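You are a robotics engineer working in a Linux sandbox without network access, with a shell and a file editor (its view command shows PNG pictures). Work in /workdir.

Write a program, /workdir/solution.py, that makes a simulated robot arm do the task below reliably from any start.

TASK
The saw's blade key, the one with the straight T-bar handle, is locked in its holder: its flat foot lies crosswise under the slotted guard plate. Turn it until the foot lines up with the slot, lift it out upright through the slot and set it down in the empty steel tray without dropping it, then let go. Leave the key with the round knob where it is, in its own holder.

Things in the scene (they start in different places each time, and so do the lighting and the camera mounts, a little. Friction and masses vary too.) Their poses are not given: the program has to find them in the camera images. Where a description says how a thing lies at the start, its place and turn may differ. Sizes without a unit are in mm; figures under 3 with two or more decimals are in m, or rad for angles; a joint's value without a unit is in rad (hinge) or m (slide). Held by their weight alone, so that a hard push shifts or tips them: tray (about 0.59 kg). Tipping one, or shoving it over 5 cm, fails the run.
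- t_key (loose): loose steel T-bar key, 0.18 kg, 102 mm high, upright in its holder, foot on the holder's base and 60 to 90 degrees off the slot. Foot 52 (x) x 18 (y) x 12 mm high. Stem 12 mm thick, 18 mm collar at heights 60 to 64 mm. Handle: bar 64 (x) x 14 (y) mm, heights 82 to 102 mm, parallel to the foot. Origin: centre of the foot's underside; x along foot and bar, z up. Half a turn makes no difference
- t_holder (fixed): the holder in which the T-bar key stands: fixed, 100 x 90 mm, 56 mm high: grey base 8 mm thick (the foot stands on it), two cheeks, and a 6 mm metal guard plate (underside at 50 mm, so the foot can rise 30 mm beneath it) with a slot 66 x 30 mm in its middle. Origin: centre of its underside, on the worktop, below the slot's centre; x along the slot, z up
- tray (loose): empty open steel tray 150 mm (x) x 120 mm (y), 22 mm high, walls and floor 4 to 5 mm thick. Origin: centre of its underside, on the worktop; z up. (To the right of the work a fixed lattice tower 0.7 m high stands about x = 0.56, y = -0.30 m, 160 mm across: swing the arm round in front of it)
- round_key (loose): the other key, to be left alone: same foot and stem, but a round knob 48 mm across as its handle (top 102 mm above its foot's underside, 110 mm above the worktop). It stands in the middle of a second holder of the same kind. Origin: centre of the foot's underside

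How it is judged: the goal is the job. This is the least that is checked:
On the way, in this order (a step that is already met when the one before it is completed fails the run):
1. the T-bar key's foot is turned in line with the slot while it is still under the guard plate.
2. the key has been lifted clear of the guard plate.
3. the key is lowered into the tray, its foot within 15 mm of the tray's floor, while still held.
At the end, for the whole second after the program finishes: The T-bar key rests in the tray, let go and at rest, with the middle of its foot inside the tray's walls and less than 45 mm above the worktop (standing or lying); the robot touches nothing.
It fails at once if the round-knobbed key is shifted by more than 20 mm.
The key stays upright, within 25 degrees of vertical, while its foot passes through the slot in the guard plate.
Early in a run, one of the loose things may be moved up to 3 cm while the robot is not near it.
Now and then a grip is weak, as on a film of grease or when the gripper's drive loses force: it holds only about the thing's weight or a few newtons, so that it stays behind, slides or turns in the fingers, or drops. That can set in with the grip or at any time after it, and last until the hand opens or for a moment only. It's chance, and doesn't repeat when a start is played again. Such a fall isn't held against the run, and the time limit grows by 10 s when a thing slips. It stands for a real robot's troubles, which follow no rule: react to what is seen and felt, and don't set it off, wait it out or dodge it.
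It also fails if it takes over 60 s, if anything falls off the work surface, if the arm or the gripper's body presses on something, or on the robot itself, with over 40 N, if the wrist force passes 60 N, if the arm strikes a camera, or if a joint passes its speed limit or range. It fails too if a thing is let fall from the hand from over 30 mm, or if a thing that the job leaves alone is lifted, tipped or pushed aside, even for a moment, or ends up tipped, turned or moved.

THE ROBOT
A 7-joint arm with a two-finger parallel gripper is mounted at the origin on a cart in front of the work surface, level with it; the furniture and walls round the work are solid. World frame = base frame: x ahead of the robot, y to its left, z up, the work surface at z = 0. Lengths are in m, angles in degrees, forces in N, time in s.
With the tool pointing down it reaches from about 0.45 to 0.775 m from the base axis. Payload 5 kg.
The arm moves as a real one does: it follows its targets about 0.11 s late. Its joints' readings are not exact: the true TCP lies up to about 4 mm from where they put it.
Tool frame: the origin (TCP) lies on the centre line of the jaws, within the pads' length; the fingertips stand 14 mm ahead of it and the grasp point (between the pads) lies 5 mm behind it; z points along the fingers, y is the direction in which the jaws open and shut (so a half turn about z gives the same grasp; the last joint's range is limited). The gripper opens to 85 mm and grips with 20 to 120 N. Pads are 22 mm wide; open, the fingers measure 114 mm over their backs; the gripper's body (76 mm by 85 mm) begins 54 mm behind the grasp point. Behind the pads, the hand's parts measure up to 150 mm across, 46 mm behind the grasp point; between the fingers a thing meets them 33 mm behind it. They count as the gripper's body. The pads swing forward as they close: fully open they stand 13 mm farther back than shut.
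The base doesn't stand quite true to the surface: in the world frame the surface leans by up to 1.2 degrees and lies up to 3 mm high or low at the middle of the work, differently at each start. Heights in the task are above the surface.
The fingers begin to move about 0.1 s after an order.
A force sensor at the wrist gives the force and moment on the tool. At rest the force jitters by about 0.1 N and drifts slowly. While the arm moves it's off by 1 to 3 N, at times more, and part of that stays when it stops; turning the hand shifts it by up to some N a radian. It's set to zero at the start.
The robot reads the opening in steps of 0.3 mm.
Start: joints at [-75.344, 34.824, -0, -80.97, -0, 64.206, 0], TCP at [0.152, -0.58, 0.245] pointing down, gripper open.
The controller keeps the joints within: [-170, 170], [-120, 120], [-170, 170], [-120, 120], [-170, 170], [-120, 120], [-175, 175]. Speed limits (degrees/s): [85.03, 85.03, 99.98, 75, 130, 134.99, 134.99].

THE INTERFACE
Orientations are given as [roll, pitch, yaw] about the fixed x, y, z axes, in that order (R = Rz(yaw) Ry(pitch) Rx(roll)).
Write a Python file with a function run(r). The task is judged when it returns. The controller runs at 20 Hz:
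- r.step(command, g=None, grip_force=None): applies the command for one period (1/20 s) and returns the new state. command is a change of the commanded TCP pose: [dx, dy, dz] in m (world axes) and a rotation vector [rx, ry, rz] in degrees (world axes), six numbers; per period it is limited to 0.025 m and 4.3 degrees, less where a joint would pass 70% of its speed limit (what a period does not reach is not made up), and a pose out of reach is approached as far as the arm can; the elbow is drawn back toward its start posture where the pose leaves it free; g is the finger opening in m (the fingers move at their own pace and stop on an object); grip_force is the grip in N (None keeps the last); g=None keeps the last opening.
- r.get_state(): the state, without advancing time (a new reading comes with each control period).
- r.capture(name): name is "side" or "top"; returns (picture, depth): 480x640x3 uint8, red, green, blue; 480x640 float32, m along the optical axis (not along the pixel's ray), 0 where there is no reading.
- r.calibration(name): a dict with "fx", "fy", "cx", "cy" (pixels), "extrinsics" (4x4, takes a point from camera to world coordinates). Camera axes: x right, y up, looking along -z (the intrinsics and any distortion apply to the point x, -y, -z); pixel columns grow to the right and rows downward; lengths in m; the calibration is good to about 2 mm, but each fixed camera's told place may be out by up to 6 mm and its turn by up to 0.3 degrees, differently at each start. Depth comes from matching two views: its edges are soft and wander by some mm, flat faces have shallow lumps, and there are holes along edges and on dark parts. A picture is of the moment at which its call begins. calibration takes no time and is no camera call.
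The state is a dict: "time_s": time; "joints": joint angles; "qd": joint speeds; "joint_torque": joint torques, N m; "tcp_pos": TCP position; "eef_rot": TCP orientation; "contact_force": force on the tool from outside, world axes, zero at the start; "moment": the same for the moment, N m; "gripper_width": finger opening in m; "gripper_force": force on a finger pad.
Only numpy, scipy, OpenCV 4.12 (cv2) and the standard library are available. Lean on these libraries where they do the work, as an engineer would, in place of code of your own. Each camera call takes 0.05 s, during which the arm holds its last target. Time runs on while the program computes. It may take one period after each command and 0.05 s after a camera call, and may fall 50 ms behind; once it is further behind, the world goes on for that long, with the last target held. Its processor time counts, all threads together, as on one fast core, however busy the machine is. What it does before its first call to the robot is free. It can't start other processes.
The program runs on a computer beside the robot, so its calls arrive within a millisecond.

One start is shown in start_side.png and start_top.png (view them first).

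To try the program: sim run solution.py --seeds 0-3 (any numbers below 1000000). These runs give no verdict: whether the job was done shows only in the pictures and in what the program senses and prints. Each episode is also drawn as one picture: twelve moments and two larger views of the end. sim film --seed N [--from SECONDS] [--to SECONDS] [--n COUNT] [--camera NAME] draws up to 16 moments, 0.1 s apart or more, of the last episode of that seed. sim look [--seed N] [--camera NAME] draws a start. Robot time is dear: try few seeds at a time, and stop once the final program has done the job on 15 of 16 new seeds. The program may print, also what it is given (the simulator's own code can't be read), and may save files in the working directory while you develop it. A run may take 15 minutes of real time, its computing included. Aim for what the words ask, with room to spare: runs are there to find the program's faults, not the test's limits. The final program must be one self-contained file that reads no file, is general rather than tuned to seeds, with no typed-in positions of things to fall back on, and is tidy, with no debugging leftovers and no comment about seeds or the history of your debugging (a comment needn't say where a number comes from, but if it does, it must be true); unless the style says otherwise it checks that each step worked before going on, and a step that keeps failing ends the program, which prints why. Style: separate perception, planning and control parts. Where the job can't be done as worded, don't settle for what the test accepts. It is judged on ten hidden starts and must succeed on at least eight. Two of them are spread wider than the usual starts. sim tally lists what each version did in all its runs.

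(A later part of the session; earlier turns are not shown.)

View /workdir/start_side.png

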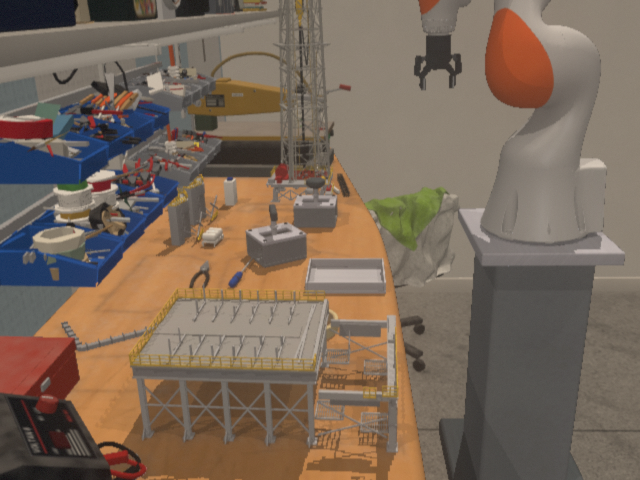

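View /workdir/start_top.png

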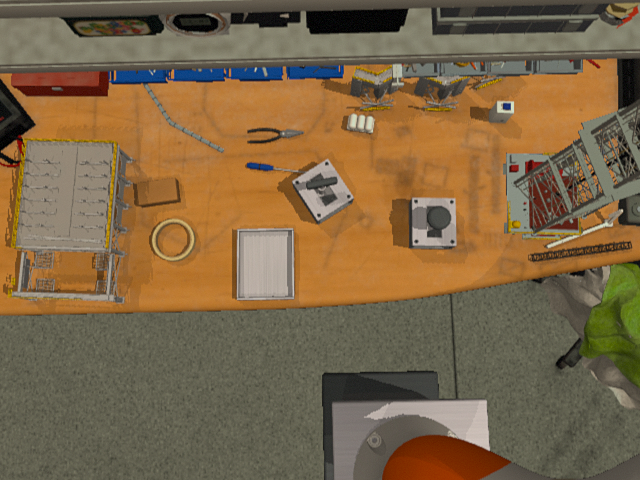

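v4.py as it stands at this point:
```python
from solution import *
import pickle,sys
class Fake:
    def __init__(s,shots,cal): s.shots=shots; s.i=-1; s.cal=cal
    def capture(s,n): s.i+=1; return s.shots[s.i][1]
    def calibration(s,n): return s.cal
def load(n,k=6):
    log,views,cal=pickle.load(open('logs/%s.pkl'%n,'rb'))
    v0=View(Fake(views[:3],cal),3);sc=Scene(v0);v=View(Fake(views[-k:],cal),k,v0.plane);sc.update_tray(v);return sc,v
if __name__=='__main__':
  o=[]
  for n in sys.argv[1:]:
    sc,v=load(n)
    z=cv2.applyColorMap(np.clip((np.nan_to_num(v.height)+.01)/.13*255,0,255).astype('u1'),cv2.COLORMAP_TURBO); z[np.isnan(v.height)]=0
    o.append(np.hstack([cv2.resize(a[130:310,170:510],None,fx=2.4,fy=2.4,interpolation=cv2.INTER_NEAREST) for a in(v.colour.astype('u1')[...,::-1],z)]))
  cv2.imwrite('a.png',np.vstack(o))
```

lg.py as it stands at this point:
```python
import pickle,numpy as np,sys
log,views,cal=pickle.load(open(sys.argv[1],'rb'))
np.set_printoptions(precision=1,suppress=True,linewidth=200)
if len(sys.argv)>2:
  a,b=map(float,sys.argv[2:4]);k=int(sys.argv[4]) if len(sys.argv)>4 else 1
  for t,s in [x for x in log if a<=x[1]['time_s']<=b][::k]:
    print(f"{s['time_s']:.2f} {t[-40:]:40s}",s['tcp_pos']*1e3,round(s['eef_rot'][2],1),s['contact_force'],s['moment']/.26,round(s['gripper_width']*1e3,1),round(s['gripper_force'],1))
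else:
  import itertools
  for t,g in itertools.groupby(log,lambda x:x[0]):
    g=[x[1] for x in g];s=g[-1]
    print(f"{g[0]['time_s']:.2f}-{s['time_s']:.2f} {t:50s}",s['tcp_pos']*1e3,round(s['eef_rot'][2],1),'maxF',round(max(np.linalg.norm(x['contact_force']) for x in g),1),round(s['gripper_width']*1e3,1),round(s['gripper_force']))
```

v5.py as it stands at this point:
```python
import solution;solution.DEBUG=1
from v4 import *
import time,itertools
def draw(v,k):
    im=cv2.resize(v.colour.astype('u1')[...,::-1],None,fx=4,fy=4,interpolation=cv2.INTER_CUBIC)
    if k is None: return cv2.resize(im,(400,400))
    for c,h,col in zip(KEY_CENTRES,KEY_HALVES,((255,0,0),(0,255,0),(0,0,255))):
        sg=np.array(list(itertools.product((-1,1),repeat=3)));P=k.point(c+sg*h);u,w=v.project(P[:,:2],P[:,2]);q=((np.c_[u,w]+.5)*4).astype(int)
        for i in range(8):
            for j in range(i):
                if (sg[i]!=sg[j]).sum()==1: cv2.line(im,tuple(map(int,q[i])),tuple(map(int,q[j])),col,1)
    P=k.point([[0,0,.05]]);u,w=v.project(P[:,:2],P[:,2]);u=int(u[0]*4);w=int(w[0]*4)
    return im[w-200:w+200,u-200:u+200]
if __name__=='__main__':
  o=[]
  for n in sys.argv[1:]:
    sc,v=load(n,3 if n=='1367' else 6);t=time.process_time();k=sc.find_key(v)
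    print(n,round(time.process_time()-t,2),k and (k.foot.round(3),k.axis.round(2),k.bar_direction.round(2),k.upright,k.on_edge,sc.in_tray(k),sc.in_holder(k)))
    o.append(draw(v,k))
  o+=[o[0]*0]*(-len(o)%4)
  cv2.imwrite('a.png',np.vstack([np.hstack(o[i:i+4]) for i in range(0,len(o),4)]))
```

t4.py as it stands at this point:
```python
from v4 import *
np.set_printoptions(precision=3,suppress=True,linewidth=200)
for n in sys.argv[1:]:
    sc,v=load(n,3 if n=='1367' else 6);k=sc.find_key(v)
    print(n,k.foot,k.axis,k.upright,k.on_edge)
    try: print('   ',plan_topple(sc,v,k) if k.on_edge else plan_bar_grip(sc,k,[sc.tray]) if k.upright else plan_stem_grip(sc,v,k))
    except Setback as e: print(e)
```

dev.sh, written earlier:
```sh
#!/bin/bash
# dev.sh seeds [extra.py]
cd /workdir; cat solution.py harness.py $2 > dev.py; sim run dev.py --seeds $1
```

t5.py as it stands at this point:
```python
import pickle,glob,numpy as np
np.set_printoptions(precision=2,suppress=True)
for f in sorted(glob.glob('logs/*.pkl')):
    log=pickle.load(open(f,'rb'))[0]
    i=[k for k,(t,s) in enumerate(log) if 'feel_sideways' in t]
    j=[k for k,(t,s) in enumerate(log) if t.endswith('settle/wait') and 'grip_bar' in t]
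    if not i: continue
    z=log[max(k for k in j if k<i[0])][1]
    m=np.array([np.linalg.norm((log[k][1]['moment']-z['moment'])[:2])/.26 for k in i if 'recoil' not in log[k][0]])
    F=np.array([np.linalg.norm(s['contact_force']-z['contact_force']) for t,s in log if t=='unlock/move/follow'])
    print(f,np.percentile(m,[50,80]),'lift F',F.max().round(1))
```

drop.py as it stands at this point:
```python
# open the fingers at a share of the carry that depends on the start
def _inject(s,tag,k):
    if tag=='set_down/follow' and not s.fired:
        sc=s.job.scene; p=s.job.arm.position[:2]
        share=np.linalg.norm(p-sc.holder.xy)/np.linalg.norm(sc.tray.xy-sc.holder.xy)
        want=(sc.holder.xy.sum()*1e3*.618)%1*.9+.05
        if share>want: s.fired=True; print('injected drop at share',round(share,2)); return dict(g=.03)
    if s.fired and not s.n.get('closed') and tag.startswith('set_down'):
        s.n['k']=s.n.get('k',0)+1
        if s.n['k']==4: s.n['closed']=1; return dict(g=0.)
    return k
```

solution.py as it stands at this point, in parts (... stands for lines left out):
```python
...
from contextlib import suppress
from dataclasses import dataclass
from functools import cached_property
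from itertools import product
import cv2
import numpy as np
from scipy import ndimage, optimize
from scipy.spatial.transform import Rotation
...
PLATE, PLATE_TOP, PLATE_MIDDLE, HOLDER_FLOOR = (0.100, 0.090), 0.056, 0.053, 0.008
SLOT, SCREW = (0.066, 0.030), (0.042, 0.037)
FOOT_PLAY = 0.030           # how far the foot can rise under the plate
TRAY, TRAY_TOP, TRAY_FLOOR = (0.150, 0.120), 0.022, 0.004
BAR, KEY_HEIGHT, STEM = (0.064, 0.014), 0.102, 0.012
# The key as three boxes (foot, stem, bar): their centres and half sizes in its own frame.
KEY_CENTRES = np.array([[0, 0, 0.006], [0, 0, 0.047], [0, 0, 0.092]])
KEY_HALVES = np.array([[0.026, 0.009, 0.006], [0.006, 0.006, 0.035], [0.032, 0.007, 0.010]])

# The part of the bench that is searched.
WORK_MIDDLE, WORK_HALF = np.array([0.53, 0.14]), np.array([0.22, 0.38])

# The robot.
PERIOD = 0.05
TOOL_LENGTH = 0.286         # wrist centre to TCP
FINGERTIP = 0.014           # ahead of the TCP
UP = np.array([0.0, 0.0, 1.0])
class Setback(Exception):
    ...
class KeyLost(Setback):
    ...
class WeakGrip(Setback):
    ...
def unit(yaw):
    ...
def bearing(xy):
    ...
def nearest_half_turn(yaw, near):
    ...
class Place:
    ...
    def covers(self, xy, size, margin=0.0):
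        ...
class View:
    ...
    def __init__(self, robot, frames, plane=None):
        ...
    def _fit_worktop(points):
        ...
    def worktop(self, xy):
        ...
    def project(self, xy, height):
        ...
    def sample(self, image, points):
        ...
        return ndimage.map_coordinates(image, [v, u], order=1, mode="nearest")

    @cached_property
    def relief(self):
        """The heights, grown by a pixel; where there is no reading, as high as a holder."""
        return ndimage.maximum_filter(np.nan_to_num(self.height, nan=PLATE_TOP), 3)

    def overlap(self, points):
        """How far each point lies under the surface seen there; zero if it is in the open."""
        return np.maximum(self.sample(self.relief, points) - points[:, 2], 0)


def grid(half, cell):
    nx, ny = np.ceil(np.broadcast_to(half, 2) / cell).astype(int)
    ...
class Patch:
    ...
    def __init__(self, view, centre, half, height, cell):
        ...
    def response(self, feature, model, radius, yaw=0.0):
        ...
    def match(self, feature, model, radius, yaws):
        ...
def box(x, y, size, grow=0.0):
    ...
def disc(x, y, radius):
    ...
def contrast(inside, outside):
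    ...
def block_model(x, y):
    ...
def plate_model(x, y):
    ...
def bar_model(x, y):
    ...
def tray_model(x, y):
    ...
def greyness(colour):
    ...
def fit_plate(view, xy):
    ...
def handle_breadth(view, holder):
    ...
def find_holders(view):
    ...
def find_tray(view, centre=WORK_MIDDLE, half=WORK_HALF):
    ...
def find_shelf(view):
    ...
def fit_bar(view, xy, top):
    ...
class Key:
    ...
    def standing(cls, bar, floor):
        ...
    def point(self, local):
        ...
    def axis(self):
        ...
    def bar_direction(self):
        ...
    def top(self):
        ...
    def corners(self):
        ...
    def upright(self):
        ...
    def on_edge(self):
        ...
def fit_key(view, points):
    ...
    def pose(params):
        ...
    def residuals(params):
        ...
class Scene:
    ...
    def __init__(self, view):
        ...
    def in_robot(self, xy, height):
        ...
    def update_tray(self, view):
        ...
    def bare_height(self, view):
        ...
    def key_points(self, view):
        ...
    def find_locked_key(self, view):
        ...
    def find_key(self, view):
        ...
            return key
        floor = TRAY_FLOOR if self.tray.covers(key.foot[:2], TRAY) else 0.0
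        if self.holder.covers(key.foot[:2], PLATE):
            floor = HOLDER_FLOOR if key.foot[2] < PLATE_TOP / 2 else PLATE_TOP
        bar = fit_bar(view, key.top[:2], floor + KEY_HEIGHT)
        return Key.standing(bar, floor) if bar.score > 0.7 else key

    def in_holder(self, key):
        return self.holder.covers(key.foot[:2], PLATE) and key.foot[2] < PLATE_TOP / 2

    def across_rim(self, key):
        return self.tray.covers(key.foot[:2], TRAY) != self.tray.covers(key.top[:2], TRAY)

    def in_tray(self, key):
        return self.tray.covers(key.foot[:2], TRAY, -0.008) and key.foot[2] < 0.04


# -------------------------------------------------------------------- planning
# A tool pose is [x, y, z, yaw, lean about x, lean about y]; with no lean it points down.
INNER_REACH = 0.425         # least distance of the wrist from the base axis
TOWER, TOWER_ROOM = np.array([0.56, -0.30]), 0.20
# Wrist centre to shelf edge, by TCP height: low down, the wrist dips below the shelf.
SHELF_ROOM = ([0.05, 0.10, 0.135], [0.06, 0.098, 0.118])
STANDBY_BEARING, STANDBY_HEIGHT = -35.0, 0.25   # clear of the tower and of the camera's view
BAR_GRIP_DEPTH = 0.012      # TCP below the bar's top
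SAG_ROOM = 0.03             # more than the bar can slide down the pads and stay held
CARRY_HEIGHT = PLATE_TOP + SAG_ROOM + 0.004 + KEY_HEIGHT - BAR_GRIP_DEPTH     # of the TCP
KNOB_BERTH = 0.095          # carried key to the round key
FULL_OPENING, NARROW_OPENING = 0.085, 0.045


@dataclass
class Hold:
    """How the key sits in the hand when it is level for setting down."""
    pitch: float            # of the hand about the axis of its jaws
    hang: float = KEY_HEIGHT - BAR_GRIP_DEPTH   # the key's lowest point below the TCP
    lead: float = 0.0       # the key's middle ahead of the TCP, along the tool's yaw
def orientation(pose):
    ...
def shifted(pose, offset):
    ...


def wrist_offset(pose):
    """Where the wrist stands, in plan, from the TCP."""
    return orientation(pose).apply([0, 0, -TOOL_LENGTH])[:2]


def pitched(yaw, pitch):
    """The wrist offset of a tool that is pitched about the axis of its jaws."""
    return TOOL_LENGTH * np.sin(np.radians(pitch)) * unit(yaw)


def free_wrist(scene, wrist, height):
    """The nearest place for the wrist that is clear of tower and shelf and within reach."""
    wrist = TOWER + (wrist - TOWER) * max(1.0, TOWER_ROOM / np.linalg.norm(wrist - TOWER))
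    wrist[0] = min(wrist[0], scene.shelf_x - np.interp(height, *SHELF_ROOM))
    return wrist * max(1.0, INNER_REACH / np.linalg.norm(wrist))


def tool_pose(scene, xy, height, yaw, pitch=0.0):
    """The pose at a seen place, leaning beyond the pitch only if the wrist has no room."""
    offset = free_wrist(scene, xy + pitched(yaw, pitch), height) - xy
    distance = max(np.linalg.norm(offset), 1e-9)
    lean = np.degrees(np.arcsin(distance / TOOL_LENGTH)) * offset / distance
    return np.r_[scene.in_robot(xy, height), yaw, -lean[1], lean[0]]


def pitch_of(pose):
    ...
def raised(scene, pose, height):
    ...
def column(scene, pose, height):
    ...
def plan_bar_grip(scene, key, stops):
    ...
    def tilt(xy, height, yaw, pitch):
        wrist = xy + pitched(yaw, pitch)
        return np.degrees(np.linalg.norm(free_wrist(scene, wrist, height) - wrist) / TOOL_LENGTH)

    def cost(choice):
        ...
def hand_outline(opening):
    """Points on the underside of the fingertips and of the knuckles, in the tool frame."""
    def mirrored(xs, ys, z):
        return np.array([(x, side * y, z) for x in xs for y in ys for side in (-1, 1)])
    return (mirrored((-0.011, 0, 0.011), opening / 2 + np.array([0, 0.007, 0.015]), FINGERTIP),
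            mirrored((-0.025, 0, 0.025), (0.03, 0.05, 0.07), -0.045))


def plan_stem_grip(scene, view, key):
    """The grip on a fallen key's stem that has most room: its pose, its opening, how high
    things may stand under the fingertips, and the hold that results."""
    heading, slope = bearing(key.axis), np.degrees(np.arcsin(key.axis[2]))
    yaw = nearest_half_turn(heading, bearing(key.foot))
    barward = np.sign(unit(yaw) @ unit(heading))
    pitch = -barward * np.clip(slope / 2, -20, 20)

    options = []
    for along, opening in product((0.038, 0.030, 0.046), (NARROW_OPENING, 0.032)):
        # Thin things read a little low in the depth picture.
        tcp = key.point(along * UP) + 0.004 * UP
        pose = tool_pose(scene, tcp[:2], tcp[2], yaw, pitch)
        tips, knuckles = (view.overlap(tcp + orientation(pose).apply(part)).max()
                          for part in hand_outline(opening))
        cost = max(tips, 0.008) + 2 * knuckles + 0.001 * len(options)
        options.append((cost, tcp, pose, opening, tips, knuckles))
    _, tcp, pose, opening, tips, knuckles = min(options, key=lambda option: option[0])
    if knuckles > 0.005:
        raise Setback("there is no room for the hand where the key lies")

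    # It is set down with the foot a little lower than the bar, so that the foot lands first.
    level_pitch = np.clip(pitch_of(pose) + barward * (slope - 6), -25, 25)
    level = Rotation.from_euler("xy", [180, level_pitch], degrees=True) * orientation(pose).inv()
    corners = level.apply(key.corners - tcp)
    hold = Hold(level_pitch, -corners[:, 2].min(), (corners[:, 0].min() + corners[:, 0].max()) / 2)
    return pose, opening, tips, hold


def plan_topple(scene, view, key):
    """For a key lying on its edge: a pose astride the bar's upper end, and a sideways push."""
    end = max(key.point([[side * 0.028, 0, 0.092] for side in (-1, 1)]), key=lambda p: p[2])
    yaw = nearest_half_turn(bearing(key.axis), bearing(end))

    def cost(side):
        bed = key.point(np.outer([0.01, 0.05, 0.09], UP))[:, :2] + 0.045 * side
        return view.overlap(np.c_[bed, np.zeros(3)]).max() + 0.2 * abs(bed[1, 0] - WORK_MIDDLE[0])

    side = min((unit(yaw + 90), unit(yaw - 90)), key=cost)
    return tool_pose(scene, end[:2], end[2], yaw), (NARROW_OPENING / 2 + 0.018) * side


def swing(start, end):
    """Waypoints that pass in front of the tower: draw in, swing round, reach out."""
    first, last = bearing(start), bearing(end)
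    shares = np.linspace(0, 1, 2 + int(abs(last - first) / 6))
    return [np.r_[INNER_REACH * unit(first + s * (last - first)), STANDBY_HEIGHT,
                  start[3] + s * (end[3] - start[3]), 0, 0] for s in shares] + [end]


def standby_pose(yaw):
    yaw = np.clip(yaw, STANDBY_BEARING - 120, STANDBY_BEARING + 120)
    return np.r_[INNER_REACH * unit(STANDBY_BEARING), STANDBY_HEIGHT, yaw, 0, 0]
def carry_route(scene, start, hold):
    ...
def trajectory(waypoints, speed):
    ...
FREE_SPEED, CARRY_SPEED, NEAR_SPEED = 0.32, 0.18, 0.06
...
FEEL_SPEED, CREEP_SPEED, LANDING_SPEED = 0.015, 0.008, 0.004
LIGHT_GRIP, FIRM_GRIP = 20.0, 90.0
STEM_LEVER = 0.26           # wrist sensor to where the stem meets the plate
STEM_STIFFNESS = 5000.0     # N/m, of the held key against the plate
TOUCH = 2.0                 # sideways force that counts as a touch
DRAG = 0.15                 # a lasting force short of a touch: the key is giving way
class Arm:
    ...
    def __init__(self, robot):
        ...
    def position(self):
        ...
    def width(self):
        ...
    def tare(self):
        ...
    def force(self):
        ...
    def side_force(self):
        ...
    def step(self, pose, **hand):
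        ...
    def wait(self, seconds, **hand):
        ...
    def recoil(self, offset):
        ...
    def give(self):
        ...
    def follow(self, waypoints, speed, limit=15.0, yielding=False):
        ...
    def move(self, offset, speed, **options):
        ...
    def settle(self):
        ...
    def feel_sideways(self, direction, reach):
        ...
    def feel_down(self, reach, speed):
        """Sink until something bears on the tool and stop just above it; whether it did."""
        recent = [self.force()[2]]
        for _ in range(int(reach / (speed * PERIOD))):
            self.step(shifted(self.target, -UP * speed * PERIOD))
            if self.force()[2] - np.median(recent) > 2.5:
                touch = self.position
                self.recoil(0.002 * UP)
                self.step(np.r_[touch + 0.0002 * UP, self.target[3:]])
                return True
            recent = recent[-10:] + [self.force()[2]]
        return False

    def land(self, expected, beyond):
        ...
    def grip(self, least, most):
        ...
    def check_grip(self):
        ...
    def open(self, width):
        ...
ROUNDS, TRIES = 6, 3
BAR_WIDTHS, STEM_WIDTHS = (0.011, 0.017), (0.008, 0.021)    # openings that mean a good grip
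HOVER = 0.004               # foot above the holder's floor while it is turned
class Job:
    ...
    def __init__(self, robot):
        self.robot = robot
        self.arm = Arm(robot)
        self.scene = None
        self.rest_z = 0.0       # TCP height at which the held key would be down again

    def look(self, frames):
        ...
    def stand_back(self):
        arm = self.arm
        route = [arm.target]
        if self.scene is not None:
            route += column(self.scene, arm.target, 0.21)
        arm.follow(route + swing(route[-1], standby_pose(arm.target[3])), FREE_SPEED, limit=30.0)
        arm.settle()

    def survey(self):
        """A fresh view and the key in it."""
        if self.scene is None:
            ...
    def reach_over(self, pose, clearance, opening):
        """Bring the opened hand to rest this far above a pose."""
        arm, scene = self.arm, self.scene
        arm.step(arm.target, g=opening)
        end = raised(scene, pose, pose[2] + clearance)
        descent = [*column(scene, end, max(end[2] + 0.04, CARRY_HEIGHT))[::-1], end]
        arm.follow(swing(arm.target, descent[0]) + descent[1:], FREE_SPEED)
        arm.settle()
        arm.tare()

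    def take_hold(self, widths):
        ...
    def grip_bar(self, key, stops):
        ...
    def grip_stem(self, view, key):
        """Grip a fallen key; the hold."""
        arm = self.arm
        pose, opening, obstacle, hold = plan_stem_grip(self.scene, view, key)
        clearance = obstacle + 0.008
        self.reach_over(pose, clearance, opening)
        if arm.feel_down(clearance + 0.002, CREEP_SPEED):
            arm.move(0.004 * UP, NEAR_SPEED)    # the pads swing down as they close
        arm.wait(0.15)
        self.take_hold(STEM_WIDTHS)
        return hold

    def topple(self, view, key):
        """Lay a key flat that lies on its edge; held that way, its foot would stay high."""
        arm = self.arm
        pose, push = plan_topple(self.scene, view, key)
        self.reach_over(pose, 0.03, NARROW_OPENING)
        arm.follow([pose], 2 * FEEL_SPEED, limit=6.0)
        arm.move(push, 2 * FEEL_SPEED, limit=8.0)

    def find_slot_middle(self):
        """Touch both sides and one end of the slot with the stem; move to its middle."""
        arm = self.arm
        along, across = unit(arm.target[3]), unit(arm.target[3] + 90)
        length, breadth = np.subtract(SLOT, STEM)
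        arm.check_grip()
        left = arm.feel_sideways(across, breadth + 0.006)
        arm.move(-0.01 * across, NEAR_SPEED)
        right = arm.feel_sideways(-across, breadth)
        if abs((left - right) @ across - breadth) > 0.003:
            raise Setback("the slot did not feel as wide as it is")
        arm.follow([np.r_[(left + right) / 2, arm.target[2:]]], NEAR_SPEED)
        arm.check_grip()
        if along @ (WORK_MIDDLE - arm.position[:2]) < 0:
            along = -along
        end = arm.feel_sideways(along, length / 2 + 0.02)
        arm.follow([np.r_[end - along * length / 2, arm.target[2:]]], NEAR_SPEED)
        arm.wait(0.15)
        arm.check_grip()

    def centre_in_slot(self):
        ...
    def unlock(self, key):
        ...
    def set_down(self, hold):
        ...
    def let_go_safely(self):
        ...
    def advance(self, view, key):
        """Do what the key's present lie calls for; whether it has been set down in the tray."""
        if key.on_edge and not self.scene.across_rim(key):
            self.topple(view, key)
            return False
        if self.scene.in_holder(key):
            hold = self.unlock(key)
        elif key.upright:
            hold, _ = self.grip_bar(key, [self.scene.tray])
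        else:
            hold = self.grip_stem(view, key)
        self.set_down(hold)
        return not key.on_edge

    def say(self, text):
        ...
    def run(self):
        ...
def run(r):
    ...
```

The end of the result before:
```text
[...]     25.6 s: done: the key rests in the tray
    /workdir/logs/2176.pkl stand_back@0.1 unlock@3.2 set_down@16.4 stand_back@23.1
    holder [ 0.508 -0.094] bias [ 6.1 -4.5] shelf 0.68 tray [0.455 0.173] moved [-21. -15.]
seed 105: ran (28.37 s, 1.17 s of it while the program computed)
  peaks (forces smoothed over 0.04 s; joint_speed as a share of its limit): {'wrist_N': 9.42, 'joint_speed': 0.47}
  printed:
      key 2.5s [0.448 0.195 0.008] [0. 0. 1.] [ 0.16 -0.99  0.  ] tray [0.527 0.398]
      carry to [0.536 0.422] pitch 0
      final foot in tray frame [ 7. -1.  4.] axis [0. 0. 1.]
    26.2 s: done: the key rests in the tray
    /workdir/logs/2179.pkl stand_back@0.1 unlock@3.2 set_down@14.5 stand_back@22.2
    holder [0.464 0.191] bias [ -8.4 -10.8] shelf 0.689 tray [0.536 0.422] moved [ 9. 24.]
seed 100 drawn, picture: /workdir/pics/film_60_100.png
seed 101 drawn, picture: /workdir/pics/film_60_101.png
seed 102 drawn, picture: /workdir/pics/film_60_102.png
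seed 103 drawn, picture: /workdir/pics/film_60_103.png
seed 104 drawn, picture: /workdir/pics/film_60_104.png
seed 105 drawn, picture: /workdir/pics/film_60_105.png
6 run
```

```bash
cd /workdir; python3 - <<'E'
s=open('solution.py').read()
def rep(a,b):
    global s
    assert s.count(a)==1,a
    s=s.replace(a,b)
def between(a,b,new):
    global s
    i=s.index(a);j=s.index(b,i) if b else len(s);s=s[:i]+new+s[j:]
rep('''def tool_pose(scene, xy, height, yaw, pitch=0.0):
    """The pose at a seen place, leaning beyond the pitch only if the wrist has no room."""
    offset = free_wrist(scene, xy + pitched(yaw, pitch), height) - xy
''','''def tool_pose(scene, xy, height, yaw, pitch=0.0, roll=0.0):
    """The pose at a seen place, leaning other than as asked only if the wrist has no room."""
    offset = free_wrist(scene, xy + leant(yaw, pitch) + leant(yaw + 90, roll), height) - xy
''')
rep('''def pitched(yaw, pitch):
    """The wrist offset of a tool that is pitched about the axis of its jaws."""
    return TOOL_LENGTH * np.sin(np.radians(pitch)) * unit(yaw)''','''def leant(direction, angle):
    """The wrist offset of a tool that leans by the angle in that direction."""
    return TOOL_LENGTH * np.sin(np.radians(angle)) * unit(direction)''')
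rep("xy + pitched(yaw, pitch)\n","xy + leant(yaw, pitch)\n")
between("def plan_topple","def swing",'''def plan_topple(scene, view, key):
    """For a key lying on its edge: a grip on the bar's upper end, and the pose that rolls
    the key past its balance, to the side with more room."""
    end = max((key.point([side * 0.028, 0, 0.092]) for side in (-1, 1)), key=lambda p: p[2])
    yaw = nearest_half_turn(bearing(key.axis), bearing(end))
    options = []
    for side in (1, -1):
        aside = side * unit(yaw + 90)
        tcp = np.r_[end[:2] + 0.015 * aside, end[2]]
        rolled = tool_pose(scene, tcp[:2], tcp[2], yaw, roll=side * TOPPLE_ROLL)
        shortfall = (leant(yaw + 90, side * TOPPLE_ROLL) - wrist_offset(rolled)) @ aside
        bed = key.point(np.outer([0.01, 0.05, 0.09], UP))[:, :2] + 0.045 * aside
        knuckles = tcp + orientation(rolled).apply(hand_outline(NARROW_OPENING)[1])
        options.append((shortfall + view.overlap(np.c_[bed, np.zeros(3)]).max()
                        + 5 * view.overlap(knuckles).max(), rolled))
    return tool_pose(scene, end[:2], end[2], yaw), min(options, key=lambda option: option[0])[1]


''')
rep("FULL_OPENING, NARROW_OPENING = 0.085, 0.045\n","FULL_OPENING, NARROW_OPENING = 0.085, 0.045\nTOPPLE_ROLL = 26.0\n")
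between("        pose, push = plan_topple","    def find_slot_middle",'''        pose, rolled = plan_topple(self.scene, view, key)
        self.reach_over(pose, 0.03, NARROW_OPENING)
        arm.follow([pose], 2 * FEEL_SPEED, limit=6.0)
        arm.wait(0.15)
        self.take_hold(BAR_WIDTHS)
        arm.follow([shifted(pose, HOVER * UP), rolled], NEAR_SPEED, limit=10.0)
        arm.wait(0.15)
        arm.open(NARROW_OPENING)

''')
rep("if key.on_edge and not self.scene.across_rim(key):","if key.on_edge:")
rep("return not key.on_edge","return True")
between("    def across_rim","    def in_tray","")
open('solution.py','w').write(s)
E
./dev.sh 16 drop.py; cat > t7.py <<'E'
from v4 import *
sc,v=load('2149')
for lo,hi in((.03,.08),(.08,.12),(.12,.2)):
    m=(v.height>lo)&(v.height<hi)&(v.xy[...,1]>.53)&(v.xy[...,0]>.3)&(v.xy[...,0]<.7)
    print(lo,np.percentile(v.xy[m][:,1],[.5,5]),np.percentile(v.xy[m][:,0],[1,99]))
E
python3 t7.py
```

View /workdir/pics/film_60_101.png

```text
seed 16: stopped at 60.00 s: out of time (60.0 s, 1.88 s of it while the program computed)
  peaks (forces smoothed over 0.04 s; joint_speed as a share of its limit): {'wrist_N': 14.56, 'joint_speed': 0.57}
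  printed:
      key 2.5s [0.519 0.369 0.008] [0. 0. 1.] [ 0. -1.  0.] tray [0.551 0.002]
      carry to [ 0.545 -0.016] pitch -0
    injected drop at share 0.89
    21.0 s: the key slipped out of the fingers
      key 23.7s [ 0.582 -0.006  0.041] [ 0.98 -0.01 -0.2 ] [-0.2   0.01 -0.98] tray [ 0.545 -0.016]
    31.1 s: the tool met something in its way
      key 36.4s [0.602 0.028 0.027] [ 0.82 -0.52 -0.22] [ 0.52  0.85 -0.08] tray [ 0.545 -0.016]
    41.4 s: the key slipped out of the fingers
      key 44.9s [0.604 0.032 0.027] [ 0.79 -0.57 -0.24] [ 0.58  0.82 -0.06] tray [ 0.545 -0.016]
    50.2 s: the key slipped out of the fingers
      key 53.8s [0.606 0.033 0.027] [ 0.77 -0.6  -0.23] [ 0.6   0.8  -0.05] tray [ 0.545 -0.016]
    58.9 s: the key slipped out of the fingers
seed 16 drawn, picture: /workdir/pics/film_61_16.png
1 run
0.03 [0.5894276  0.59511091] [0.36528397 0.69728657]
0.08 [0.59435255 0.60097142] [0.46596778 0.69105454]
Traceback (most recent call last):
  File "/workdir/t7.py", line 5, in <module>
    print(lo,np.percentile(v.xy[m][:,1],[.5,5]),np.percentile(v.xy[m][:,0],[1,99]))
             ~~~~~~~~~~~~~^^^^^^^^^^^^^^^^^^^^^
IndexError: index -1 is out of bounds for axis 0 with size 0
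```

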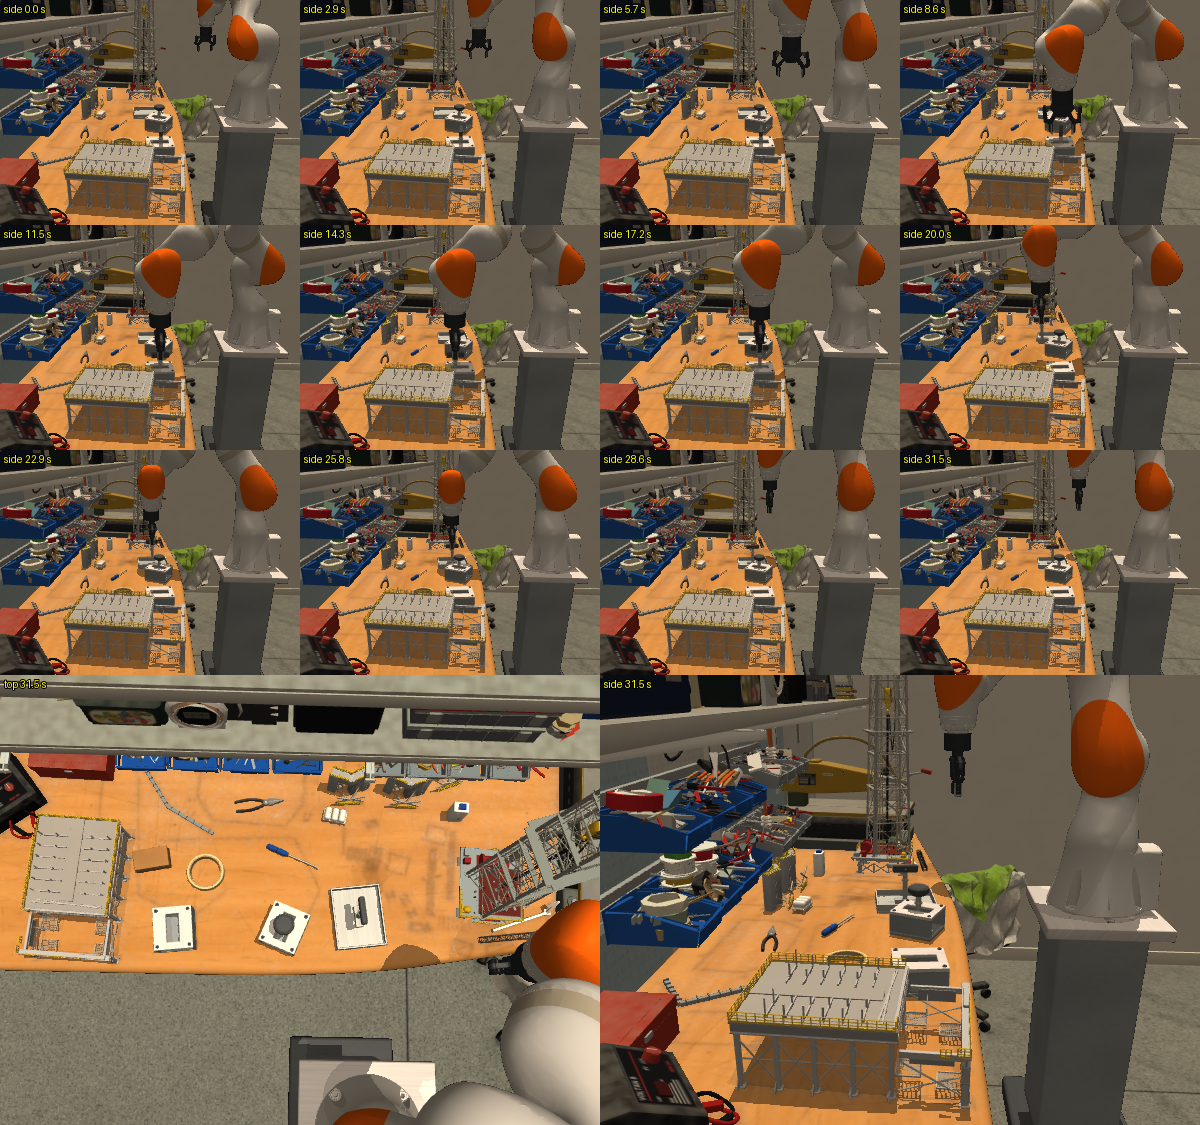

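```bash
cd /workdir; cat > stop.py <<'E'
_i0=_inject
def _inject(s,tag,k):
    if s.log and s.log[-1][1]['time_s']>43: raise SystemError('dev stop')
    return _i0(s,tag,k)
E
cat drop.py stop.py > x.py; ./dev.sh 16 x.py | head -20; f=$(ls -t logs|head -1); python3 lg.py logs/$f | tail -32; python3 lg.py logs/$f 39.6 41.6; python3 v5.py ${f%.pkl}; python3 t4.py ${f%.pkl}
```

View /workdir/a.png

```text
seed 16: stopped at 43.04 s: the program stopped with an error, or used up its computing time (43.04 s, 1.19 s of it while the program computed)
  peaks (forces smoothed over 0.04 s; joint_speed as a share of its limit): {'wrist_N': 42.58, 'joint_speed': 0.57}
  printed:
    Traceback (most recent call last):
      File "/workdir/dev.py", line 1043, in run
        try: j.run()
             ~~~~~^^
      File "/workdir/dev.py", line 992, in run
        self.stand_back()
        ~~~~~~~~~~~~~~~^^
      File "/workdir/dev.py", line 810, in stand_back
        arm.follow(route + swing(route[-1], standby_pose(arm.target[3])), FREE_SPEED, limit=30.0)
        ~~~~~~~~~~^^^^^^^^^^^^^^^^^^^^^^^^^^^^^^^^^^^^^^^^^^^^^^^^^^^^^^^^^^^^^^^^^^^^^^^^^^^^^^^
      File "/workdir/dev.py", line 699, in follow
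        self.step(shifted(pose, given))
        ~~~~~~~~~^^^^^^^^^^^^^^^^^^^^^^
      File "/workdir/dev.py", line 673, in step
        self.state = self.robot.step([*(pose[:3] - self.target[:3]), *turn], **hand)
                     ~~~~~~~~~~~~~~~^^^^^^^^^^^^^^^^^^^^^^^^^^^^^^^^^^^^^^^^^^^^^^^^
      File "/workdir/dev.py", line 1022, in step
24.42-24.42 topple/reach_over                                  [ 348.1 -243.8  250. ] 9.0 maxF 1.8 45.1 0
24.47-27.22 topple/reach_over/follow                           [679.   -4.2  83.6] -0.6 maxF 3.5 45.1 0
27.27-27.42 topple/reach_over/settle/wait                      [679.1  -4.3  81. ] -0.6 maxF 1.7 45.1 0
27.47-28.57 topple/follow                                      [679.1  -4.2  51.3] -0.6 maxF 2.2 45.1 0
28.62-28.72 topple/wait                                        [679.1  -4.2  49.9] -0.6 maxF 1.7 45.1 0
28.77-29.22 topple/take_hold/grip                              [679.1  -4.3  49.9] -0.6 maxF 2.6 13.8 21
29.27-29.62 topple/take_hold/grip/wait                         [679.1  -4.2  49.9] -0.6 maxF 2.9 14.1 6
29.67-29.67 topple/take_hold/open                              [679.1  -4.2  49.9] -0.6 maxF 1.9 14.1 6
29.72-29.87 topple/take_hold/open/wait                         [679.1  -4.3  49.9] -0.6 maxF 1.9 31.9 0
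29.92-30.27 topple/take_hold/grip                              [679.1  -4.3  49.9] -0.6 maxF 2.1 13.8 24
30.32-30.67 topple/take_hold/grip/wait                         [679.2  -4.2  50. ] -0.6 maxF 3.9 12.6 91
30.72-31.87 topple/follow                                      [679.5   7.1  51.1] 1.4 maxF 11.1 12.6 91
31.92-31.92 topple/follow/recoil                               [679.5   7.7  51. ] 1.5 maxF 10.7 12.6 91
31.97-32.12 let_go_safely/land/wait                            [679.9   7.6  53.9] 1.6 maxF 3.5 12.6 90
32.17-32.67 let_go_safely/land/feel_down                       [679.9   7.5  52.3] 1.6 maxF 2.9 12.6 90
32.72-32.72 let_go_safely/land/feel_down/recoil                [680.    7.5  52.2] 1.6 maxF 2.8 12.6 90
32.77-32.77 let_go_safely/land/feel_down                       [679.8   7.5  52.8] 1.6 maxF 1.1 12.6 90
32.82-32.82 let_go_safely/open                                 [679.9   7.5  53.1] 1.6 maxF 1.7 12.6 90
32.87-33.12 let_go_safely/open/wait                            [679.9   7.5  52.5] 1.6 maxF 1.5 44.8 0
33.17-36.97 stand_back/follow                                  [ 351.3 -238.7  250. ] -0.7 maxF 4.2 45.1 0
37.02-37.17 stand_back/settle/wait                             [ 348.2 -243.7  250.1] -0.6 maxF 1.4 45.1 0
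37.84-37.84 grip_stem/reach_over                               [ 348.1 -243.8  250. ] -0.6 maxF 1.5 45.1 0
37.89-40.64 grip_stem/reach_over/follow                        [636.1   9.1  42.3] -30.2 maxF 3.4 45.1 0
40.69-41.34 grip_stem/reach_over/settle/wait                   [636.3   9.   39.4] -30.2 maxF 23.2 45.1 11
41.39-41.44 grip_stem/feel_down                                [636.3   9.   39.2] -30.2 maxF 27.5 45.1 13
41.49-41.49 grip_stem/feel_down/recoil                         [636.3   9.   39.1] -30.2 maxF 29.9 45.1 15
41.54-41.54 grip_stem/feel_down                                [636.2   9.   39.8] -30.2 maxF 6.9 45.1 3
41.59-41.59 grip_stem/move/follow                              [636.4   9.   40.1] -30.2 maxF 0.8 45.1 0
41.64-41.64 grip_stem/move/follow/recoil                       [636.3   9.   40. ] -30.2 maxF 1.7 45.1 0
41.69-41.69 let_go_safely/open                                 [636.7   8.9  39.3] -30.2 maxF 28.0 45.1 14
41.74-41.74 let_go_safely/open/wait                            [637.1   8.9  38.7] -30.3 maxF 44.2 45.1 22
41.79-43.04 stand_back/follow                                  [590.    8.3 219.2] -30.7 maxF 44.5 45.1 0
39.64 grip_stem/reach_over/follow              [597.8   8.6 192.8] -30.7 [1.3 0.1 1.6] [ 0.1  0.5 -0. ] 45.1 0.0
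39.69 grip_stem/reach_over/follow              [608.5   8.7 186.7] -30.8 [2.6 0.9 0.7] [0.1 0.5 0. ] 45.1 0.0
39.74 grip_stem/reach_over/follow              [617.4   8.8 179.1] -30.8 [2.2 0.2 0.1] [ 0.1  0.5 -0. ] 45.1 0.0
39.79 grip_stem/reach_over/follow              [624.6   8.9 170.3] -30.9 [1.2 0.1 0. ] [0.2 0.5 0. ] 45.1 0.0
39.84 grip_stem/reach_over/follow              [629.9   9.  160.7] -30.9 [1.6 0.4 0.2] [0.1 0.6 0. ] 45.1 0.0
39.89 grip_stem/reach_over/follow              [633.4   9.  150.4] -30.8 [ 1.5 -0.5  0.2] [ 0.2  0.6 -0. ] 45.1 0.0
39.94 grip_stem/reach_over/follow              [635.2   9.  139.5] -30.8 [ 1.5  0.1 -0.1] [ 0.2  0.7 -0. ] 45.1 0.0
39.99 grip_stem/reach_over/follow              [635.8   9.1 128.7] -30.8 [ 0.6  1.3 -0.6] [0.2 0.8 0. ] 45.1 0.0
40.04 grip_stem/reach_over/follow              [635.9   9.1 118.8] -30.7 [ 1.9  0.4 -1.7] [0.2 0.8 0. ] 45.1 0.0
40.09 grip_stem/reach_over/follow              [636.    9.1 110. ] -30.6 [ 0.5  0.2 -1. ] [ 0.1  0.7 -0. ] 45.1 0.0
40.14 grip_stem/reach_over/follow              [636.1   9.1 102.1] -30.5 [ 0.9 -0.1 -0.3] [ 0.2  0.6 -0. ] 45.1 0.0
40.19 grip_stem/reach_over/follow              [636.1   9.1  94.7] -30.5 [ 1.1  0.8 -0.7] [ 0.1  0.5 -0. ] 45.1 0.0
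40.24 grip_stem/reach_over/follow              [636.1   9.1  87.6] -30.4 [1.1 0.7 0.1] [0.2 0.5 0. ] 45.1 0.0
40.29 grip_stem/reach_over/follow              [636.1   9.1  80.8] -30.4 [ 0.8  1.  -0.3] [0.2 0.4 0. ] 45.1 0.0
40.34 grip_stem/reach_over/follow              [636.2   9.   74. ] -30.3 [ 1.6  0.8 -0.1] [ 0.1  0.3 -0. ] 45.1 0.0
40.39 grip_stem/reach_over/follow              [636.3   9.2  67.2] -30.3 [ 1.1  0.1 -0. ] [0.1 0.2 0. ] 45.1 0.0
40.44 grip_stem/reach_over/follow              [636.2   9.1  60.6] -30.3 [ 1.9  0.  -0.4] [0.1 0.1 0. ] 45.1 0.0
40.49 grip_stem/reach_over/follow              [636.2   9.   54.7] -30.3 [ 1.9  0.2 -0.8] [ 0.1  0.1 -0. ] 45.1 0.0
40.54 grip_stem/reach_over/follow              [636.1   9.1  49.6] -30.3 [ 1.7 -0.3 -1.3] [ 0.1  0.1 -0. ] 45.1 0.0
40.59 grip_stem/reach_over/follow              [636.1   9.   45.6] -30.2 [ 1.6  0.9 -1.1] [ 0.1 -0.  -0. ] 45.1 0.0
40.64 grip_stem/reach_over/follow              [636.1   9.1  42.3] -30.2 [ 1.5  0.6 -1. ] [0.1 0.  0. ] 45.1 0.0
40.69 grip_stem/reach_over/settle/wait         [636.1   9.   40.2] -30.3 [ 1.4  0.4 -0.8] [0.1 0.  0. ] 45.1 0.0
40.74 grip_stem/reach_over/settle/wait         [636.1   9.   39.4] -30.2 [-3.1  0.4 20.1] [-1.5  3.9 -0.4] 45.1 10.3
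40.79 grip_stem/reach_over/settle/wait         [636.2   9.   39.3] -30.3 [-4.7  0.4 22.3] [-1.7  5.3 -0.5] 45.1 11.2
40.84 grip_stem/reach_over/settle/wait         [636.2   9.   39.3] -30.2 [-5.2  0.2 22.5] [-1.8  5.7 -0.5] 45.1 11.3
40.89 grip_stem/reach_over/settle/wait         [636.2   8.9  39.3] -30.3 [-5.1 -0.1 22.5] [-2.2  5.8 -0.5] 45.1 11.3
40.94 grip_stem/reach_over/settle/wait         [636.3   8.9  39.4] -30.3 [-5.3 -0.5 22.3] [-2.4  5.8 -0.5] 45.1 11.3
40.99 grip_stem/reach_over/settle/wait         [636.2   8.9  39.3] -30.2 [-5.3 -0.4 22.5] [-2.3  5.8 -0.5] 45.1 11.3
41.04 grip_stem/reach_over/settle/wait         [636.2   9.   39.4] -30.2 [-5.4 -0.2 22.5] [-2.2  5.8 -0.5] 45.1 11.3
41.09 grip_stem/reach_over/settle/wait         [636.3   9.   39.3] -30.2 [-5.3 -0.1 22.5] [-2.   5.8 -0.5] 45.1 11.3
41.14 grip_stem/reach_over/settle/wait         [636.3   9.   39.3] -30.3 [-5.4  0.1 22.5] [-1.9  5.8 -0.5] 45.1 11.3
41.19 grip_stem/reach_over/settle/wait         [636.2   9.   39.3] -30.2 [-5.4  0.1 22.4] [-1.9  5.8 -0.5] 45.1 11.3
41.24 grip_stem/reach_over/settle/wait         [636.3   9.   39.3] -30.3 [-5.3  0.1 22.4] [-1.9  5.8 -0.5] 45.1 11.3
41.29 grip_stem/reach_over/settle/wait         [636.3   9.   39.4] -30.3 [-5.4  0.1 22.5] [-1.9  5.8 -0.5] 45.1 11.3
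41.34 grip_stem/reach_over/settle/wait         [636.3   9.   39.4] -30.2 [-5.3  0.2 22.4] [-1.9  5.8 -0.5] 45.1 11.3
41.39 grip_stem/feel_down                      [636.3   9.   39.3] -30.2 [-5.5  0.1 23. ] [-1.9  5.9 -0.5] 45.1 11.4
41.44 grip_stem/feel_down                      [636.3   9.   39.2] -30.2 [-6.1  0.2 26.8] [-2.3  6.7 -0.6] 45.1 13.5
41.49 grip_stem/feel_down/recoil               [636.3   9.   39.1] -30.2 [-6.7  0.2 29.2] [-2.4  7.2 -0.6] 45.1 15.1
41.54 grip_stem/feel_down                      [636.2   9.   39.8] -30.2 [-1.9  0.7  6.5] [-0.2  2.3 -0.2] 45.1 2.8
41.59 grip_stem/move/follow                    [636.4   9.   40.1] -30.2 [0.6 0.3 0.4] [ 0.   0.1 -0. ] 45.1 0.2
2308 0.24 (array([0.6  , 0.027, 0.028]), array([ 0.84, -0.49, -0.24]), array([ 0.49,  0.87, -0.05]), np.False_, np.False_, np.True_, np.False_)
2308 [0.6   0.027 0.028] [ 0.839 -0.488 -0.241] False False
    (array([  0.632,   0.008,   0.023, -30.222,   3.511,  -2.525]), 0.045, np.float64(0.006274024448256303), Hold(pitch=np.float64(-20.387069367251495), hang=np.float64(0.019758377456804636), lead=np.float64(0.014279209728135643)))
```

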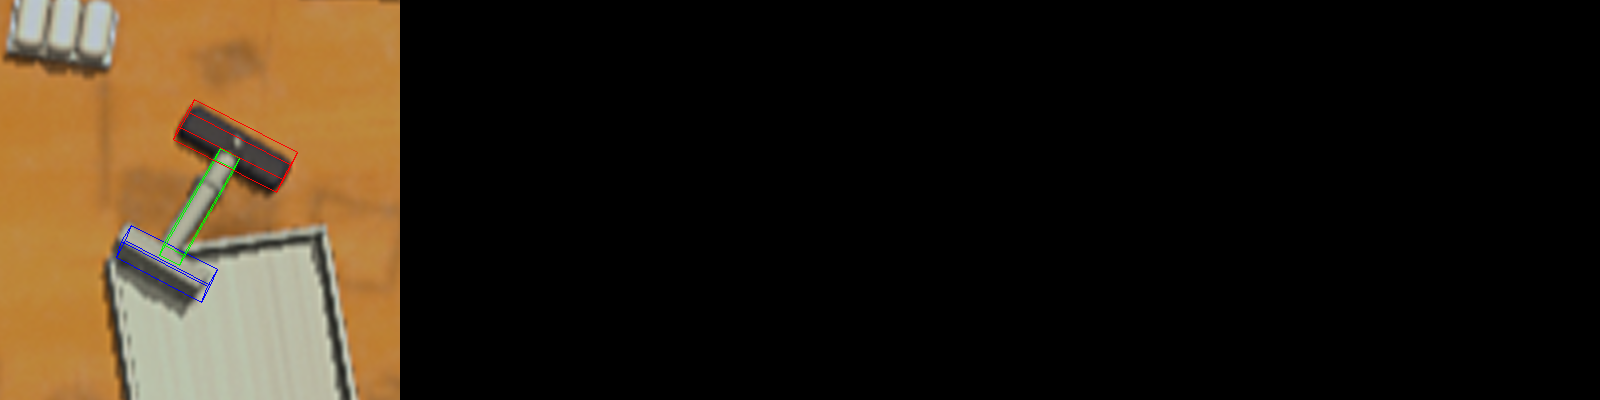

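```bash
cd /workdir; python3 - <<'E'
s=open('solution.py').read()
def rep(a,b):
    global s
    assert s.count(a)==1,a
    s=s.replace(a,b)
def between(a,b,new):
    global s
    i=s.index(a);j=s.index(b,i) if b else len(s);s=s[:i]+new+s[j:]
between("\n    def overlap(self, points):","\n\ndef grid","")
rep('''    def in_holder(self, key):''','''    def overlap(self, view, points):
        """How deep the deepest point lies under the surface of things; 0 if all are free.
        The tray's rim is too thin for the depth picture to show its full height."""
        xy = points[:, :2]
        rim = self.tray.covers(xy, TRAY, 0.004) & ~self.tray.covers(xy, TRAY, -0.009)
        surface = np.maximum(view.sample(view.relief, points), rim * TRAY_TOP)
        return max((surface - points[:, 2]).max(), 0.0)

    def in_holder(self, key):''')
between("def plan_stem_grip","    heading, slope",'''def plan_stem_grip(scene, view, key, tried):
    """The grip on a fallen key's stem that has most room: its pose, its opening, how high
    things may stand under the fingertips, and the hold that results. tried lists the
    places along the stem that were used before; the chosen one is added to it."""
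''')
between("    options = []\n    for along, opening","    if knuckles >",'''    options = []
    for along, opening in product((0.038, 0.046, 0.030, 0.060), (NARROW_OPENING, 0.032)):
        # Thin things read a little low in the depth picture.
        tcp = key.point(along * UP) + 0.004 * UP
        pose = tool_pose(scene, tcp[:2], tcp[2], yaw, pitch)
        tips, knuckles = (scene.overlap(view, tcp + orientation(pose).apply(part))
                          for part in hand_outline(opening))
        cost = max(tips, 0.008) + 2 * knuckles + 0.0007 * len(options) + 0.01 * tried.count(along)
        options.append((cost, along, tcp, pose, opening, tips, knuckles))
    _, along, tcp, pose, opening, tips, knuckles = min(options, key=lambda option: option[0])
    tried.append(along)
''')
rep('''view.overlap(np.c_[bed, np.zeros(3)]).max()
                        + 5 * view.overlap(knuckles).max(), rolled))''','''scene.overlap(view, np.c_[bed, np.zeros(3)])
                        + 5 * scene.overlap(view, knuckles), rolled))''')
rep("plan_stem_grip(self.scene, view, key)\n        clearance = obstacle + 0.008","plan_stem_grip(self.scene, view, key, self.stem_grips)\n        clearance = obstacle + 0.01")
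rep("would be down again\n","would be down again\n        self.stem_grips = []\n")
rep('''        arm.settle()
        arm.tare()
''','''        arm.settle()
        if np.linalg.norm(arm.force()) > 10.0:
            raise Setback("the hand has come down on something")
        arm.tare()
''')
rep("WORK_MIDDLE, WORK_HALF = np.array([0.53, 0.14]), np.array([0.22, 0.38])","WORK_MIDDLE, WORK_HALF = np.array([0.53, 0.16]), np.array([0.22, 0.40])")
open('solution.py','w').write(s)
E
cat > drop2.py <<'E'
# open the fingers while lifting out, or while landing
def _inject(s,tag,k):
    if not s.fired and s.job.scene:
        z=s.job.arm.position[2]; m=int(s.job.scene.holder.xy.sum()*1e3)%4
        if (m==0 and tag=='unlock/move/follow' and z>.135) or (m==1 and tag=='set_down/follow' and z>.172) or (m>=2 and 'land/feel_down' in tag and z<.118):
            s.fired=True; print('injected drop in',tag,round(z,3)); return dict(g=.03)
    if s.fired and not s.n.get('closed'):
        s.n['k']=s.n.get('k',0)+1
        if s.n['k']==4: s.n['closed']=1; return dict(g=0.)
    return k
E
./dev.sh 16 drop.py; ./dev.sh 20-24 drop2.py
```

```text
seed 16: ran (56.95 s, 1.75 s of it while the program computed)
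  peaks (forces smoothed over 0.04 s; joint_speed as a share of its limit): {'wrist_N': 9.13, 'joint_speed': 0.54}
  printed:
      key 2.5s [0.519 0.369 0.008] [0. 0. 1.] [ 0. -1.  0.] tray [0.551 0.004]
      carry to [ 0.545 -0.014] pitch -0
    injected drop at share 0.89
    21.1 s: the key slipped out of the fingers
      key 23.8s [ 0.583 -0.002  0.03 ] [ 1.   -0.02  0.01] [ 0.01 -0.04 -1.  ] tray [ 0.545 -0.014]
      key 35.9s [0.599 0.026 0.026] [ 0.89 -0.4  -0.22] [ 0.39  0.92 -0.07] tray [ 0.545 -0.014]
      carry to [ 0.545 -0.014] pitch -24
      final foot in tray frame [-54.   5.  10.] axis [1.   0.07 0.01]
    54.8 s: done: the key rests in the tray
    /workdir/logs/2378.pkl stand_back@0.1 unlock@3.2 set_down@17.9 let_go_safely@21.1 stand_back@21.5 topple@24.4 stand_back@31.6 grip_stem@36.6 set_down@43.1 stand_back@51.8
    holder [0.518 0.367] bias [3.9 1.1] shelf 0.68 tray [ 0.545 -0.014] moved [ -6. -18.]
seed 16 drawn, picture: /workdir/pics/film_63_16.png
1 run
seed 20: ran (25.12 s, 1.22 s of it while the program computed)
  peaks (forces smoothed over 0.04 s; joint_speed as a share of its limit): {'wrist_N': 25.05, 'joint_speed': 0.42}
  printed:
      key 2.5s [0.425 0.032 0.008] [0. 0. 1.] [ 0.36 -0.93  0.  ] tray [0.518 0.172]
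      carry to [0.518 0.148] pitch 0
    injected drop in set_down/land/feel_down 0.118
      HIGH 19.64 set_down/land/feel_down [-4.3  1.  28.9] [0.5199 0.1494 0.1144] 0.0109
      HIGH 19.69 set_down/land/feel_down/recoil [-5.2  0.5 26.7] [0.5201 0.1495 0.1145] 0.0109
      final foot in tray frame [2. 4. 4.] axis [0. 0. 1.]
    22.9 s: done: the key rests in the tray
    /workdir/logs/2401.pkl stand_back@0.1 unlock@3.2 set_down@15.9 stand_back@20.3
    holder [0.429 0.034] bias [1.7 1.3] shelf 0.671 tray [0.518 0.148] moved [  0. -24.]
seed 21: ran (67.42 s, 2.02 s of it while the program computed)
  peaks (forces smoothed over 0.04 s; joint_speed as a share of its limit): {'wrist_N': 59.53, 'joint_speed': 0.54}
  printed:
      key 2.5s [0.58  0.376 0.008] [0. 0. 1.] [ 0.26 -0.97  0.  ] tray [0.593 0.124]
    9.1 s: the grip has gone slack; gripping again
      carry to [0.608 0.1  ] pitch -4
    injected drop in set_down/follow 0.174
    18.4 s: the key slipped out of the fingers
      key 22.2s [ 0.668  0.324 -0.001] [-0.46  0.44  0.77] [-0.4   0.67 -0.62] tray [0.608 0.1  ]
      carry to [0.608 0.1  ] pitch -25
      HIGH 33.67 set_down/follow [11.8 -0.3 68.8] [0.5945 0.0933 0.0924] 0.0129
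      HIGH 33.73 set_down/follow/recoil [11.  -3.6 60.6] [0.5969 0.0936 0.0904] 0.0129
    33.7 s: the tool met something in its way
      key 38.0s [0.575 0.098 0.02 ] [0.99 0.08 0.07] [ 0.06  0.11 -0.99] tray [0.608 0.1  ]
      key 50.1s [0.568 0.126 0.007] [ 0.92 -0.39  0.01] [ 0.39  0.92 -0.02] tray [0.608 0.1  ]
      carry to [0.608 0.1  ] pitch -6
      final foot in tray frame [-48.   1.   8.] axis [ 0.99  0.12 -0.01]
    65.3 s: done: the key rests in the tray
    /workdir/logs/2406.pkl stand_back@0.1 unlock@3.2 set_down@17.5 let_go_safely@18.5 stand_back@18.9 grip_stem@22.9 set_down@30.4 let_go_safely@33.8 stand_back@34.9 topple@38.7 stand_back@45.9 grip_stem@50.8 set_down@57.3 stand_back@62.4
    holder [0.586 0.371] bias [-4.5 -5.9] shelf 0.691 tray [0.608 0.1  ] moved [ 15. -24.]
seed 22: ran (27.97 s, 1.17 s of it while the program computed)
  peaks (forces smoothed over 0.04 s; joint_speed as a share of its limit): {'wrist_N': 22.41, 'joint_speed': 0.45}
  printed:
      key 2.5s [0.537 0.375 0.008] [0. 0. 1.] [ 0.1  -0.99  0.  ] tray [0.515 0.214]
      carry to [0.533 0.202] pitch 0
    injected drop in set_down/land/feel_down 0.118
      HIGH 22.21 set_down/land/feel_down [-2.  -1.2 29.8] [0.5373 0.2032 0.1143] 0.0106
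      HIGH 22.26 set_down/land/feel_down/recoil [-2.2 -0.8 23.7] [0.5375 0.2033 0.1144] 0.0103
      final foot in tray frame [-5. -2.  4.] axis [0. 0. 1.]
    25.8 s: done: the key rests in the tray
    /workdir/logs/2404.pkl stand_back@0.1 unlock@3.2 set_down@18.5 stand_back@22.9
    holder [0.538 0.377] bias [4.1 1.1] shelf 0.679 tray [0.533 0.202] moved [ 18. -12.]
seed 23: ran (27.2 s, 1.15 s of it while the program computed)
  peaks (forces smoothed over 0.04 s; joint_speed as a share of its limit): {'wrist_N': 19.58, 'joint_speed': 0.56}
  printed:
      key 2.5s [0.551 0.011 0.008] [0. 0. 1.] [0.45 0.89 0.  ] tray [0.53  0.301]
      carry to [0.539 0.28 ] pitch -0
    injected drop in set_down/land/feel_down 0.118
      HIGH 21.08 set_down/land/feel_down [-2.4  3.2 22.5] [0.5409 0.2794 0.1147] 0.0109
      HIGH 21.13 set_down/land/feel_down/recoil [-4.   2.2 21. ] [0.5411 0.2795 0.1148] 0.0109
      final foot in tray frame [-6. -1.  4.] axis [0. 0. 1.]
    25.0 s: done: the key rests in the tray
    /workdir/logs/2405.pkl stand_back@0.1 unlock@3.2 set_down@16.4 stand_back@21.7
    holder [0.555 0.011] bias [ 1.7 -0.8] shelf 0.675 tray [0.539 0.28 ] moved [  9. -21.]
seed 24: ran (27.67 s, 1.18 s of it while the program computed)
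  peaks (forces smoothed over 0.04 s; joint_speed as a share of its limit): {'wrist_N': 25.42, 'joint_speed': 0.42}
  printed:
      key 2.5s [0.51  0.052 0.008] [0. 0. 1.] [0.45 0.89 0.  ] tray [0.431 0.376]
      carry to [0.422 0.349] pitch -0
    injected drop in set_down/land/feel_down 0.118
      HIGH 21.65 set_down/land/feel_down [-0.3 -3.8 28.4] [0.4251 0.3392 0.1145] 0.0112
      HIGH 21.70 set_down/land/feel_down/recoil [-1.8 -3.8 27. ] [0.4253 0.3393 0.1145] 0.0112
      final foot in tray frame [-6. -6.  4.] axis [0. 0. 1.]
    25.5 s: done: the key rests in the tray
    /workdir/logs/2438.pkl stand_back@0.1 unlock@3.2 set_down@17.0 stand_back@22.3
    holder [0.516 0.051] bias [ 3.  -9.8] shelf 0.67 tray [0.422 0.349] moved [ -9. -27.]
seed 20 drawn, picture: /workdir/pics/film_68_20.png
seed 21 drawn, picture: /workdir/pics/film_68_21.png
seed 22 drawn, picture: /workdir/pics/film_68_22.png
seed 23 drawn, picture: /workdir/pics/film_68_23.png
seed 24 drawn, picture: /workdir/pics/film_68_24.png
5 run
```

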